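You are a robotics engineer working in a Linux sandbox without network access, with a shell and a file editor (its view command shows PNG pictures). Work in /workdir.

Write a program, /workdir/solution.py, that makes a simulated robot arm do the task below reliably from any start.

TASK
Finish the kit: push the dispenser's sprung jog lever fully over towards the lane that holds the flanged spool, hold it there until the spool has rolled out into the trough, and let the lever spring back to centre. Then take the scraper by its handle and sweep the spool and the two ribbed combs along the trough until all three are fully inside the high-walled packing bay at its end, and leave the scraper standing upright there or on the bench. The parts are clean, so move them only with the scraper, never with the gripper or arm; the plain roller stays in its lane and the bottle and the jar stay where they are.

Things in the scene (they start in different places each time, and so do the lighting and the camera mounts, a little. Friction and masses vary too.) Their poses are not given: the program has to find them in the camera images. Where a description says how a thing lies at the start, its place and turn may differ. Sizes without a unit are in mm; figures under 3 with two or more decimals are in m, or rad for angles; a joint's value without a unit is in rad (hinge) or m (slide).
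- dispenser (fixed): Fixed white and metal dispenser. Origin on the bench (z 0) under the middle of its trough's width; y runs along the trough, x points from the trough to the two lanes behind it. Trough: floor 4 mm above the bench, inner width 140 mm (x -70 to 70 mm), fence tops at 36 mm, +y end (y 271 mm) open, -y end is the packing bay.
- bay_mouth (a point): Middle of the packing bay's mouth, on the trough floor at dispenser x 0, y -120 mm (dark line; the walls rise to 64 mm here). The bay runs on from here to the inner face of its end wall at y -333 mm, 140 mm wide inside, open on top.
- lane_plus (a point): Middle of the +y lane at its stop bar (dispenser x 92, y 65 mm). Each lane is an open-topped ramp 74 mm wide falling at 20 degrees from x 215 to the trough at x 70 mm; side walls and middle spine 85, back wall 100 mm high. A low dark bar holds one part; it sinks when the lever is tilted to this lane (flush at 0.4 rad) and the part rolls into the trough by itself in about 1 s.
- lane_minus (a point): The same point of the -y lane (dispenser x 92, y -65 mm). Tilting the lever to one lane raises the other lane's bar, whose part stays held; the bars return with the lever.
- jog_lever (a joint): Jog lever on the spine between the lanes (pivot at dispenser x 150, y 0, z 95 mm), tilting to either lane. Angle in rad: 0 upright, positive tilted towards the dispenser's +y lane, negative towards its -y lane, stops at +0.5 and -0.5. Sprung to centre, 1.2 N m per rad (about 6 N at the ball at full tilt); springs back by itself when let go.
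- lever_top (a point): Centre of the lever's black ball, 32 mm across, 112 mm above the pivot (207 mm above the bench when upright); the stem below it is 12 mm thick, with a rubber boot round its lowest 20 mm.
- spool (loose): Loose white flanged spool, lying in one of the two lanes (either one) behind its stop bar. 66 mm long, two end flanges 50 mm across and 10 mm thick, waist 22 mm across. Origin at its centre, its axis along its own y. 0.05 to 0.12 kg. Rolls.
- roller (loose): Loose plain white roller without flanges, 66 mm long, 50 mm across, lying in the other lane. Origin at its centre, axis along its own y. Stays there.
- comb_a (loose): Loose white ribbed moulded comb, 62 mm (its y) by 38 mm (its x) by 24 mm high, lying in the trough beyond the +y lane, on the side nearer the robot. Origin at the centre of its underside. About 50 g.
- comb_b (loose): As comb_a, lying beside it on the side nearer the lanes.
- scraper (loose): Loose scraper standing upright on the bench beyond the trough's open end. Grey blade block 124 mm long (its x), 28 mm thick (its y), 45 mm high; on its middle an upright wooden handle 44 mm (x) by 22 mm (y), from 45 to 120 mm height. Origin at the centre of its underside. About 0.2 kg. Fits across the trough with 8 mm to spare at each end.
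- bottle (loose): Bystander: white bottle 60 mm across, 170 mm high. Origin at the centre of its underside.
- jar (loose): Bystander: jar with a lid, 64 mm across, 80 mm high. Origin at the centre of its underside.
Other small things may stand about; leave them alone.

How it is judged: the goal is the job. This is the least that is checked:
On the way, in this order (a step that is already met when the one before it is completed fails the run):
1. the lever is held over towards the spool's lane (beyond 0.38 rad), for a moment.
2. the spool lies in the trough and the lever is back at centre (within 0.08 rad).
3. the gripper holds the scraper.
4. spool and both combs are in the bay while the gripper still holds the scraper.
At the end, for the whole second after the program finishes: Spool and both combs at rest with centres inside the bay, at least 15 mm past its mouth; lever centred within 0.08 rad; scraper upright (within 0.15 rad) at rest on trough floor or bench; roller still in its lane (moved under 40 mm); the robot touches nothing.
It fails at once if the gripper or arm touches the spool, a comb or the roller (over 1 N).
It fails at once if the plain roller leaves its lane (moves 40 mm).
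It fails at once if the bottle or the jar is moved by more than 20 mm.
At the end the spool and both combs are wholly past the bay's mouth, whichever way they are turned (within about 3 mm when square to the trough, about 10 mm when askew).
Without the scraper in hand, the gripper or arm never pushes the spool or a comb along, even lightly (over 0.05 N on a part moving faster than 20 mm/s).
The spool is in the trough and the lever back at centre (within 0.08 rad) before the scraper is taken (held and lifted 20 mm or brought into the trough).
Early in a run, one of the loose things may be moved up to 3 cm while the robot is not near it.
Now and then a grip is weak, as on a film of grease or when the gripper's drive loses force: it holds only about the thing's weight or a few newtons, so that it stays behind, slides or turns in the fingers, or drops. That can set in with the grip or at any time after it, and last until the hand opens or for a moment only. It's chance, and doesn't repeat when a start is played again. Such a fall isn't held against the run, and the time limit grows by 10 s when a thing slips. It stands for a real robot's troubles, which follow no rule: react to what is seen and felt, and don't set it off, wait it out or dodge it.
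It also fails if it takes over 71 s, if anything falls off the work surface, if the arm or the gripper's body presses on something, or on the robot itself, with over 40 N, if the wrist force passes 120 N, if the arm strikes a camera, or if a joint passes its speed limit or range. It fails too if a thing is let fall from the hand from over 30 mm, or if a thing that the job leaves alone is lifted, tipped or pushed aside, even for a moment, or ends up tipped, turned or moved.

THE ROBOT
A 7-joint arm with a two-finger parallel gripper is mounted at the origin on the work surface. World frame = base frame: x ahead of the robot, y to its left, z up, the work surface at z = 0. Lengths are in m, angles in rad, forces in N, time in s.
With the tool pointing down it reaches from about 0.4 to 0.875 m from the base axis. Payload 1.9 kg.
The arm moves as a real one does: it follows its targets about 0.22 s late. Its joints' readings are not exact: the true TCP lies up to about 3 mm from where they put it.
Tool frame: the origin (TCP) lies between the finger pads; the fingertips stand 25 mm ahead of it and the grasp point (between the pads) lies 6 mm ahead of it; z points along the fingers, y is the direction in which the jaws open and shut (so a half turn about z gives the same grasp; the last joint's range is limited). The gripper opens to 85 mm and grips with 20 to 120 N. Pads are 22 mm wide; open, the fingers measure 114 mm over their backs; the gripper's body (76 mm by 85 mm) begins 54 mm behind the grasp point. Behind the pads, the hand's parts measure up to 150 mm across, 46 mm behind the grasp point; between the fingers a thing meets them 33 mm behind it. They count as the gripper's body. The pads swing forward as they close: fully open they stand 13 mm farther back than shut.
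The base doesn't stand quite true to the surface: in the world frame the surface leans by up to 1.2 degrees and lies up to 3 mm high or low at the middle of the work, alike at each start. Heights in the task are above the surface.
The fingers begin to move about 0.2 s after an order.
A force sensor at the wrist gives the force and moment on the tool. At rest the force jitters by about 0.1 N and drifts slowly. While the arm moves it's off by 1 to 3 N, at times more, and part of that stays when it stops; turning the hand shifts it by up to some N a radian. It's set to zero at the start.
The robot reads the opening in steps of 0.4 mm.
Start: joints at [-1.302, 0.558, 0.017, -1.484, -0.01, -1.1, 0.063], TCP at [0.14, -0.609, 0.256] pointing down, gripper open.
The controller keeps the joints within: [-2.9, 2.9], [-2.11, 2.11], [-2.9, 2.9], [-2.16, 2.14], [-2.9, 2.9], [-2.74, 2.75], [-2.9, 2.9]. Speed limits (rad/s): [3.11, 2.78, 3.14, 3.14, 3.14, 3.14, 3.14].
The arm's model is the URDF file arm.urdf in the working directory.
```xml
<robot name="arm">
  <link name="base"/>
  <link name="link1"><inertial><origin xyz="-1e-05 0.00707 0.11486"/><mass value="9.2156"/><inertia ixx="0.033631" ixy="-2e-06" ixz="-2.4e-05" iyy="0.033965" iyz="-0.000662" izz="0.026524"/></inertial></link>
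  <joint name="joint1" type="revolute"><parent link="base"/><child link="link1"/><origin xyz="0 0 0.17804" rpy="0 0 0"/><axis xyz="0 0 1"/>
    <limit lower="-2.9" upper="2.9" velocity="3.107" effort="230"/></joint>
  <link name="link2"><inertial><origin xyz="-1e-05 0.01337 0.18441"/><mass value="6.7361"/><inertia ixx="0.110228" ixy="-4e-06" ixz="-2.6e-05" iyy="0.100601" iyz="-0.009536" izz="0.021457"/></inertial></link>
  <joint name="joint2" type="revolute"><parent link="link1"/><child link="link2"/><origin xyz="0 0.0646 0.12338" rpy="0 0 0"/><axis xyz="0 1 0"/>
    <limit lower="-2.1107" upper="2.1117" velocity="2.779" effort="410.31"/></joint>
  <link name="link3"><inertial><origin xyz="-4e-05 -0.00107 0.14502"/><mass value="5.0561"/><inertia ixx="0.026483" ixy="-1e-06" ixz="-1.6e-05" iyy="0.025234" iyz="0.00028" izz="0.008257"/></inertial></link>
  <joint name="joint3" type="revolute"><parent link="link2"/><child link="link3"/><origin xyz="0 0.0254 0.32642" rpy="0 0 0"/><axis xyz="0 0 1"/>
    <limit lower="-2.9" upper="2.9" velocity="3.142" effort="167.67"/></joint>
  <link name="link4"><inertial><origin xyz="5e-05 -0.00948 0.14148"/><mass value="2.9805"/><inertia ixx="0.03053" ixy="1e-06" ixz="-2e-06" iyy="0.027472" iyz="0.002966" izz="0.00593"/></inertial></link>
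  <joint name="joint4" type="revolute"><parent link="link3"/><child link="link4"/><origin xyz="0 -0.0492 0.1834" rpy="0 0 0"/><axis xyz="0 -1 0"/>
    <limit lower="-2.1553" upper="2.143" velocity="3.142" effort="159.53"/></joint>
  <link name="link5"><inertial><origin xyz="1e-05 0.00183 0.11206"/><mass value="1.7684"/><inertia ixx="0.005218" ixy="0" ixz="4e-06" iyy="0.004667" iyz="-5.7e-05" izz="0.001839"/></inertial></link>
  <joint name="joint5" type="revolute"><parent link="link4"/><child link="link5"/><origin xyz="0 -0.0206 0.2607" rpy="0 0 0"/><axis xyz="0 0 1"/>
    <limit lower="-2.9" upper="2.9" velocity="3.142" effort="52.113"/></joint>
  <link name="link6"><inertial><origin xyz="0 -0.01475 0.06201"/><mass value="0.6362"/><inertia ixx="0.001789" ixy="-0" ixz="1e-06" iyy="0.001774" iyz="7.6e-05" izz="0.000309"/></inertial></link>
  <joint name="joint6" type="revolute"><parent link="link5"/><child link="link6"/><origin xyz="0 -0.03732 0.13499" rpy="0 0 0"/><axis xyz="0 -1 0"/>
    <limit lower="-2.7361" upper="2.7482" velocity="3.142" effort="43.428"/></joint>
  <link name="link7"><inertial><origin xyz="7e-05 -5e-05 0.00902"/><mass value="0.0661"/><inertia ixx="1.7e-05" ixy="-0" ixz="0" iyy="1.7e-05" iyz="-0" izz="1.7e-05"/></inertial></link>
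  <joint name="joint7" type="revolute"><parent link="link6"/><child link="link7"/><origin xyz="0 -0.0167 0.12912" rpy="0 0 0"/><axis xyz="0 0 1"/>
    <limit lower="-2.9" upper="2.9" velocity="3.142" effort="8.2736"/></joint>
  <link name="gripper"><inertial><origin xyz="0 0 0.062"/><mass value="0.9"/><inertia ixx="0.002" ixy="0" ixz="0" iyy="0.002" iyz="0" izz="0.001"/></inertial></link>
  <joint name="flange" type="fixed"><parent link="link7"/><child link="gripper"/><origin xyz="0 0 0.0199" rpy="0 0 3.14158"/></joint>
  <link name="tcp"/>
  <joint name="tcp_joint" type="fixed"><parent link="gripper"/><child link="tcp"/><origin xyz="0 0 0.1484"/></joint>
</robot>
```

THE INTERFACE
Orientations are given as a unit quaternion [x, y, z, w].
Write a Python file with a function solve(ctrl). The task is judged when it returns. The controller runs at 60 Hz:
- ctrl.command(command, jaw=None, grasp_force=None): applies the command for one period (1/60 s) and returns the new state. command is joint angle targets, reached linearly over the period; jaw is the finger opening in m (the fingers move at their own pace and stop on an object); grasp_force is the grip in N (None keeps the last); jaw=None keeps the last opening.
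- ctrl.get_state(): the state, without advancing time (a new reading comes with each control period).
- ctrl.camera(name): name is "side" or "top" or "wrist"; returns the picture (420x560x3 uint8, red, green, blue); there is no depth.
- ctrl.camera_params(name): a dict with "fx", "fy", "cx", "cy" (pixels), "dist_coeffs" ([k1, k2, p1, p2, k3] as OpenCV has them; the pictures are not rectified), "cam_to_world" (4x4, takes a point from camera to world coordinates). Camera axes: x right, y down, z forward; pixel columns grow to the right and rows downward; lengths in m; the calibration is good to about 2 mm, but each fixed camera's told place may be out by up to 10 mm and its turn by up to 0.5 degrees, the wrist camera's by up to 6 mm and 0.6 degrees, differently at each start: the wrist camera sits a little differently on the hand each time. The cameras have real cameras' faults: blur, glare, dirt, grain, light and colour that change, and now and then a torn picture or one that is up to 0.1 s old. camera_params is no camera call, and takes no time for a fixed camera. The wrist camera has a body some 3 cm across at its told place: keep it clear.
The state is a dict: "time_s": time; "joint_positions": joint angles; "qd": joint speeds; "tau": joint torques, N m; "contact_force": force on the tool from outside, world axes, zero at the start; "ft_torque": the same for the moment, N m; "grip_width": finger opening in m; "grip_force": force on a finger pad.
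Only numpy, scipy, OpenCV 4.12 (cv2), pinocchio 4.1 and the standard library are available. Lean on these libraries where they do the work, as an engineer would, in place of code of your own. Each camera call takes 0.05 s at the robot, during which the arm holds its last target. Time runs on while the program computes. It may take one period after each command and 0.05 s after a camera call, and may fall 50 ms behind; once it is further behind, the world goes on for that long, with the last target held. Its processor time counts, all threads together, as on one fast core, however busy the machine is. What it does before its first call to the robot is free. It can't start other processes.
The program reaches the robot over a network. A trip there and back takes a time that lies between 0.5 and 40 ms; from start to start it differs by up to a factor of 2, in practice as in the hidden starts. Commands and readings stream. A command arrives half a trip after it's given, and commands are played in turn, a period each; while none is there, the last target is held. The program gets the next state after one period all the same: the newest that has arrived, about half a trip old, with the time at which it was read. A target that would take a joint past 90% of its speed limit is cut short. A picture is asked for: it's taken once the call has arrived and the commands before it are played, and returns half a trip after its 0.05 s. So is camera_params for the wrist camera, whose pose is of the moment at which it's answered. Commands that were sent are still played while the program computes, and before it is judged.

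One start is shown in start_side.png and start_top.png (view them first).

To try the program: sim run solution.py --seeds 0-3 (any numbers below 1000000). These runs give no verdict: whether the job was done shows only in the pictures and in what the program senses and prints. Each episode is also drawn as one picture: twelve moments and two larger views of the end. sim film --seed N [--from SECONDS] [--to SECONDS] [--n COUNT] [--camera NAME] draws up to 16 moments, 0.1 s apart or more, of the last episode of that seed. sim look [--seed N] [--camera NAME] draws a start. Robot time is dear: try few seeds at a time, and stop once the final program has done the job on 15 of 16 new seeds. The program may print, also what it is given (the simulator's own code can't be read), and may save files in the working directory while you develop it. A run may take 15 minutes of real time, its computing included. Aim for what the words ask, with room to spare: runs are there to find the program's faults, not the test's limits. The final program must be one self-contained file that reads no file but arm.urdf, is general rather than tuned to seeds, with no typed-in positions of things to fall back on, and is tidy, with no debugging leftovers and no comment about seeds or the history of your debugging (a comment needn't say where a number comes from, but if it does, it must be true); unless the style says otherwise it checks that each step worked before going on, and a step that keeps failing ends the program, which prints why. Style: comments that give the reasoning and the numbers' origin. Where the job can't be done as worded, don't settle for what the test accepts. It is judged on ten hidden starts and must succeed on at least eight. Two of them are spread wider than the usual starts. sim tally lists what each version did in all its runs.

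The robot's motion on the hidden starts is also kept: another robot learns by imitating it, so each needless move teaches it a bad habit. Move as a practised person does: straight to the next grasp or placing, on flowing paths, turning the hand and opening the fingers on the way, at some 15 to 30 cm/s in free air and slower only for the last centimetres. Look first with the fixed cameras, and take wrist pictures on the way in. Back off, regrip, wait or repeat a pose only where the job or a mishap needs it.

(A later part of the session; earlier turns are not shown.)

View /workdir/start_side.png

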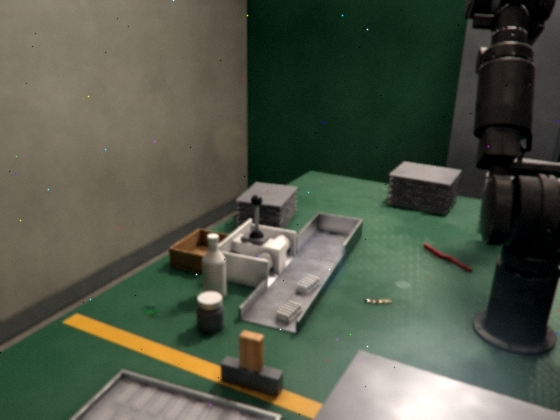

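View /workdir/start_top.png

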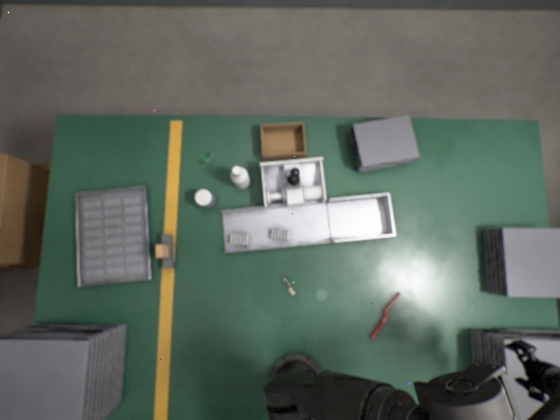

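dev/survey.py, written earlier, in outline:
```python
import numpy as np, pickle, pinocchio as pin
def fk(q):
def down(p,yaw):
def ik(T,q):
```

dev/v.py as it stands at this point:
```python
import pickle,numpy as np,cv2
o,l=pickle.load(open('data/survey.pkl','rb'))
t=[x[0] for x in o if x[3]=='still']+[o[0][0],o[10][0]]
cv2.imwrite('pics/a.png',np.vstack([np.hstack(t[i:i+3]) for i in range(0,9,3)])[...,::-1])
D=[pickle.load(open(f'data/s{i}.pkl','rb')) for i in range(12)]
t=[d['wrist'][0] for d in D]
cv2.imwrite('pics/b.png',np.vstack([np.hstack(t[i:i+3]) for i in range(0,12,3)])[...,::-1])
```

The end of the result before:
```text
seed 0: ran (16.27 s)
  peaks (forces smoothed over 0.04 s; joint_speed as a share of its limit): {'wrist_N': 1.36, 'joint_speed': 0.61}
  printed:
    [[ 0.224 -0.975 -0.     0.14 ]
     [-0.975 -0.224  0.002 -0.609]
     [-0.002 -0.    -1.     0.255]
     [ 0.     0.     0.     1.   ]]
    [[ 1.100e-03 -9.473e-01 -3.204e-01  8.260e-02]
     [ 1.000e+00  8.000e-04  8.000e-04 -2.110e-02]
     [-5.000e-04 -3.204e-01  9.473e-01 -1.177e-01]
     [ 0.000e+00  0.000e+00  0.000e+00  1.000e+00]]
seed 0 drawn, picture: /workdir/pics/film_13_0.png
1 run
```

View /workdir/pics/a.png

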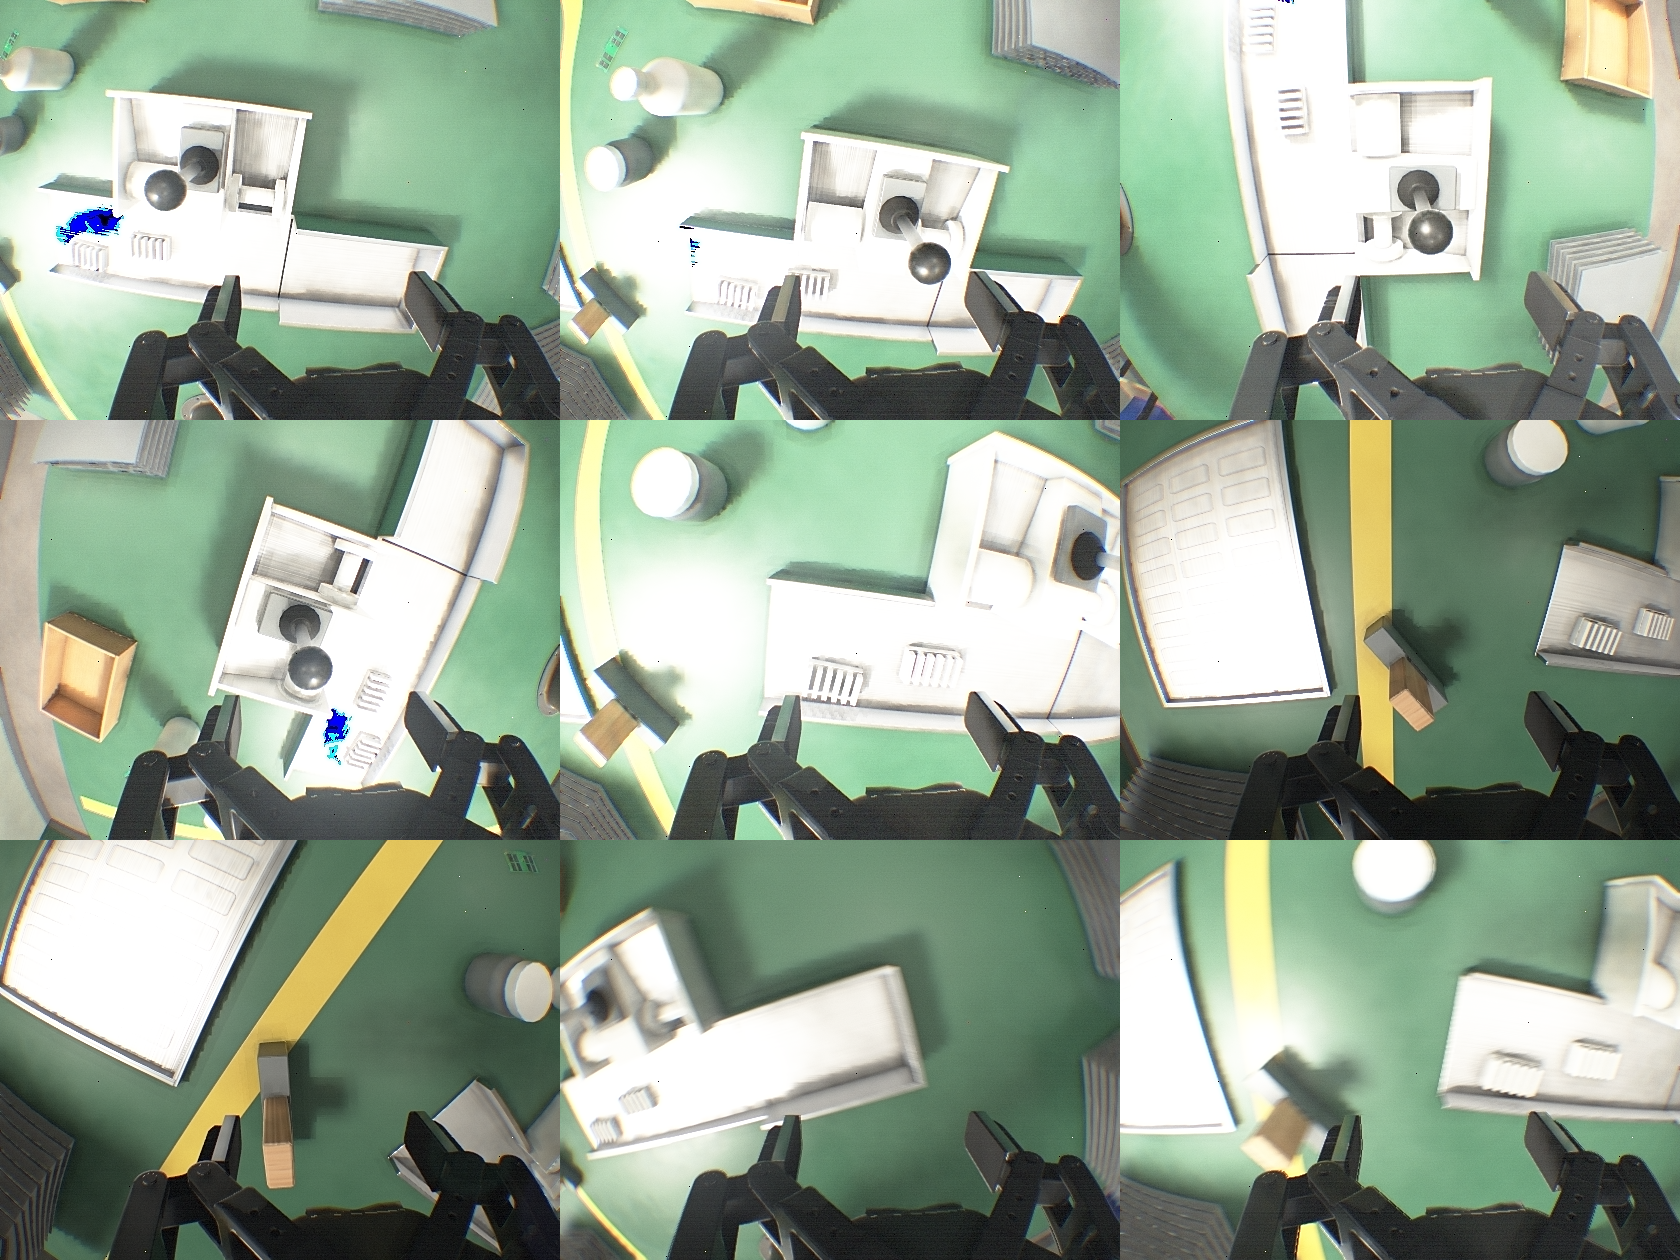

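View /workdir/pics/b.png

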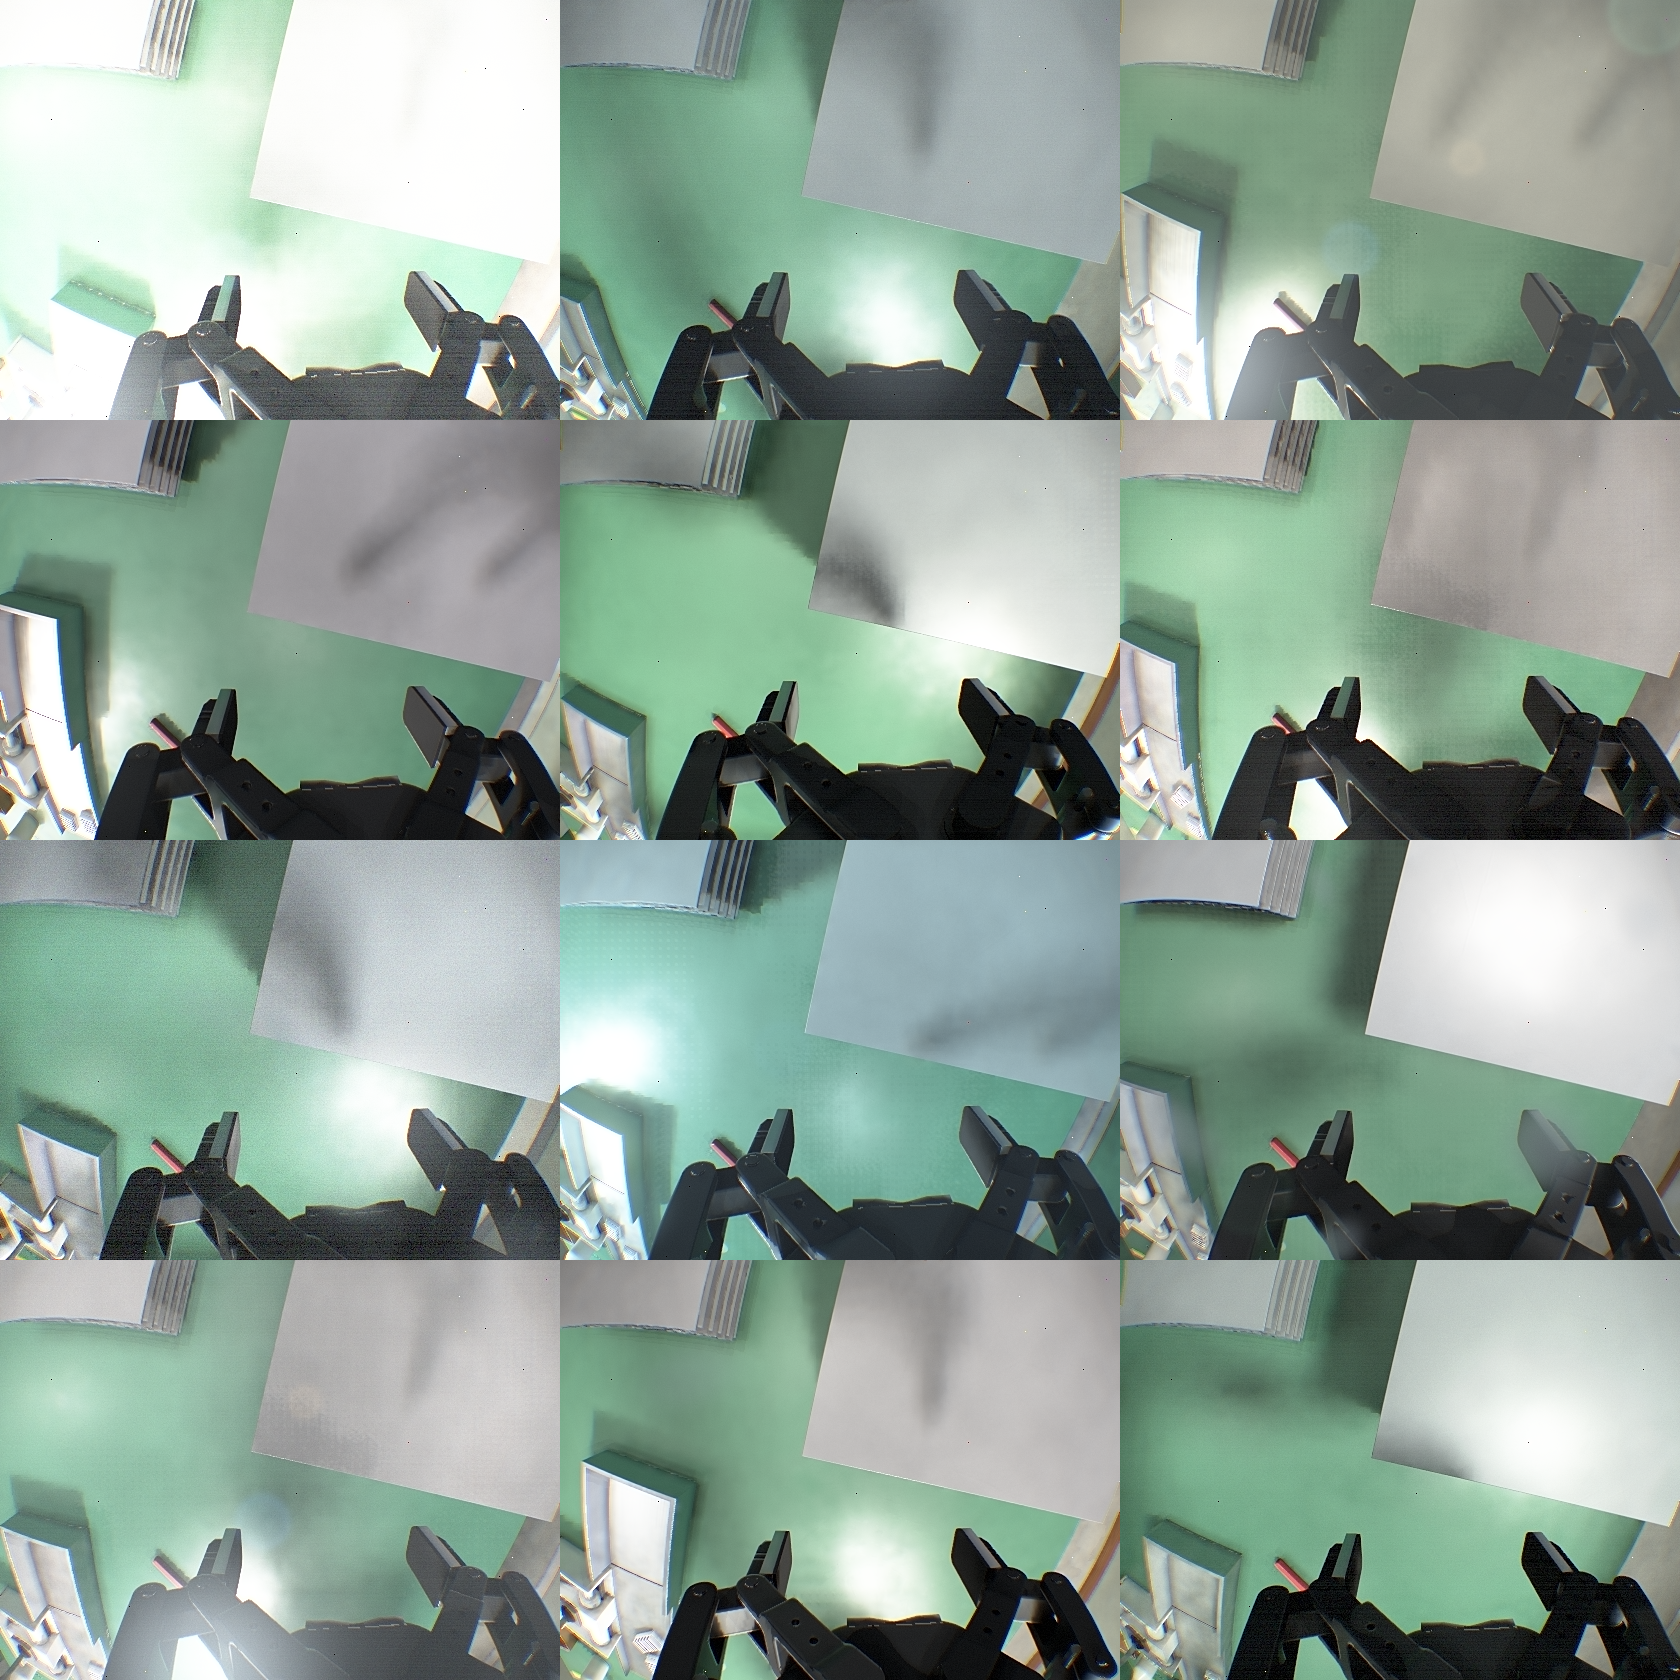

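```bash
cd /workdir; cat > dev/v.py <<'E'
import pickle,numpy as np,cv2,sys
sys.path.insert(0,'dev')
from survey import fk
np.set_printoptions(precision=4,suppress=True,linewidth=160)
o,l=pickle.load(open('data/survey.pkl','rb'))
for i in list(range(170,300,4)):
    q,s=l[i];print(i,round(s['time_s'],3),fk(q)[:3,3],fk(s['joint_positions'])[:3,3],s['contact_force'])
for im,s,p,k in o: print(k,s['time_s'],(np.linalg.inv(fk(s['joint_positions']))@np.array(p['cam_to_world']))[:3,3])
z=lambda a,f:cv2.resize(a,None,fx=f,fy=f,interpolation=cv2.INTER_CUBIC)
t=[z(o[1][0][70:270,80:330],4),z(o[5][0][70:270,150:400],4),z(o[7][0][70:270,200:450],4),z(o[9][0][0:200,310:560],4)]
cv2.imwrite('pics/a.png',np.vstack([np.hstack(t[:2]),np.hstack(t[2:])])[...,::-1])
E
python dev/v.py
```

View /workdir/pics/a.png

View /workdir/pics/film_13_0.png

```text
170 2.967 [ 0.55 -0.15  0.3 ] [ 0.549 -0.151  0.3  ] [-0.3425  0.1548  0.2764]
174 3.033 [ 0.55 -0.15  0.3 ] [ 0.5493 -0.1507  0.3001] [-0.4393 -0.3291 -0.0569]
178 3.1 [ 0.55 -0.15  0.3 ] [ 0.5495 -0.1506  0.3002] [-0.2979  0.0712 -0.1408]
182 3.167 [ 0.55 -0.15  0.3 ] [ 0.5497 -0.1505  0.3001] [-0.616  -0.2296 -0.4468]
186 3.333 [ 0.551  -0.147   0.2996] [ 0.5499 -0.1503  0.3   ] [-0.4946 -0.2757 -0.2243]
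190 3.4 [ 0.5537 -0.1389  0.2985] [ 0.5499 -0.1502  0.3   ] [-0.7396 -0.5296 -0.0057]
194 3.467 [ 0.5578 -0.1266  0.2969] [ 0.5502 -0.1492  0.2999] [-1.0171 -0.5906  0.0562]
198 3.533 [ 0.563  -0.1111  0.2948] [ 0.5511 -0.146   0.2995] [-0.3054 -0.8278 -1.0383]
202 3.6 [ 0.5688 -0.0936  0.2925] [ 0.553  -0.1394  0.2987] [-1.5975 -0.9613 -1.1901]
206 3.667 [ 0.575 -0.075  0.29 ] [ 0.5559 -0.1292  0.2974] [-1.439  -1.1556 -0.3506]
210 3.733 [ 0.5812 -0.0564  0.2875] [ 0.5602 -0.116   0.2957] [-0.9161 -0.9277  0.2515]
214 3.8 [ 0.587  -0.0389  0.2852] [ 0.5656 -0.1007  0.2937] [-0.0484 -1.2445  0.8396]
218 3.967 [ 0.5922 -0.0234  0.2831] [ 0.5796 -0.0585  0.2879] [-0.6326  0.549  -0.7005]
222 4.033 [ 0.5963 -0.0111  0.2815] [ 0.5836 -0.0457  0.2858] [-1.2425  0.8027  0.4894]
226 4.1 [ 0.599  -0.003   0.2804] [ 0.5868 -0.0362  0.2844] [-0.3135 -0.9934 -0.1707]
230 4.167 [ 0.6  -0.    0.28] [ 0.5903 -0.0269  0.2836] [-0.7942 -1.829  -0.0706]
234 4.233 [ 0.6  -0.    0.28] [ 0.5938 -0.0176  0.2825] [-0.5536 -0.9892  0.4796]
238 4.3 [ 0.6  -0.    0.28] [ 0.5963 -0.0101  0.2813] [-0.1037 -0.0152  0.202 ]
242 4.367 [ 0.6  -0.    0.28] [ 0.5979 -0.0052  0.2804] [-1.1676  0.3511 -0.7687]
246 4.433 [ 0.6  -0.    0.28] [ 0.5987 -0.0026  0.28  ] [-0.8964  0.2192 -0.2539]
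250 4.5 [ 0.6  -0.    0.28] [ 0.5992 -0.0014  0.28  ] [-0.4551 -0.153  -0.1686]
254 4.567 [ 0.6  -0.    0.28] [ 0.5995 -0.0009  0.2802] [-0.4173 -0.2017 -0.1325]
258 4.633 [ 0.6  -0.    0.28] [ 0.5997 -0.0006  0.2803] [-0.5931 -0.1706 -0.0385]
262 4.7 [ 0.6  -0.    0.28] [ 0.5998 -0.0005  0.2803] [-0.8477 -0.3294  0.05  ]
266 4.867 [ 0.6  -0.    0.28] [ 0.5999 -0.0001  0.2804] [-0.7473 -0.4093 -0.03  ]
270 4.933 [ 0.5997 -0.0009  0.28  ] [ 0.5999 -0.      0.2803] [-0.5933 -0.029   0.0394]
274 5.0 [ 0.5989 -0.0027  0.28  ] [0.6  0.   0.28] [-0.7089 -0.3478 -0.1789]
278 5.067 [ 0.5979 -0.0054  0.28  ] [0.6    0.     0.2799] [-0.4965 -0.6834 -0.7575]
282 5.133 [ 0.5965 -0.0087  0.28  ] [0.6001 0.     0.2799] [-1.616  -0.6194 -1.1032]
286 5.2 [ 0.595  -0.0126  0.28  ] [0.6003 0.     0.2799] [-0.6035 -1.3613 -0.7472]
290 5.267 [ 0.5932 -0.0169  0.28  ] [ 0.6007 -0.0004  0.2799] [ 0.0288 -1.3864 -0.0823]
294 5.333 [ 0.5914 -0.0215  0.28  ] [ 0.601  -0.0024  0.2799] [-0.5638 -0.2254 -0.6873]
298 5.4 [ 0.5895 -0.0262  0.28  ] [ 0.6011 -0.0056  0.2799] [-1.2734  0.7991 -1.4273]
move 1.8333 [ 0.0841 -0.0274 -0.1186]
still 3.2417 [ 0.0826 -0.0211 -0.1177]
move 3.9083 [ 0.084  -0.0255 -0.1171]
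still 4.8333 [ 0.0826 -0.0211 -0.1177]
move 5.675 [ 0.0799 -0.024  -0.1177]
still 6.675 [ 0.0825 -0.0212 -0.1177]
move 8.3 [ 0.0832 -0.0188 -0.1177]
still 9.6083 [ 0.0826 -0.0211 -0.1177]
move 10.4667 [ 0.0781 -0.0262 -0.116 ]
still 11.475 [ 0.0826 -0.0212 -0.1177]
move 12.35 [ 0.0813 -0.0297 -0.1189]
still 13.3583 [ 0.0826 -0.0212 -0.1177]
move 14.025 [ 0.0824 -0.0244 -0.1155]
still 14.9417 [ 0.0826 -0.0211 -0.1177]
```

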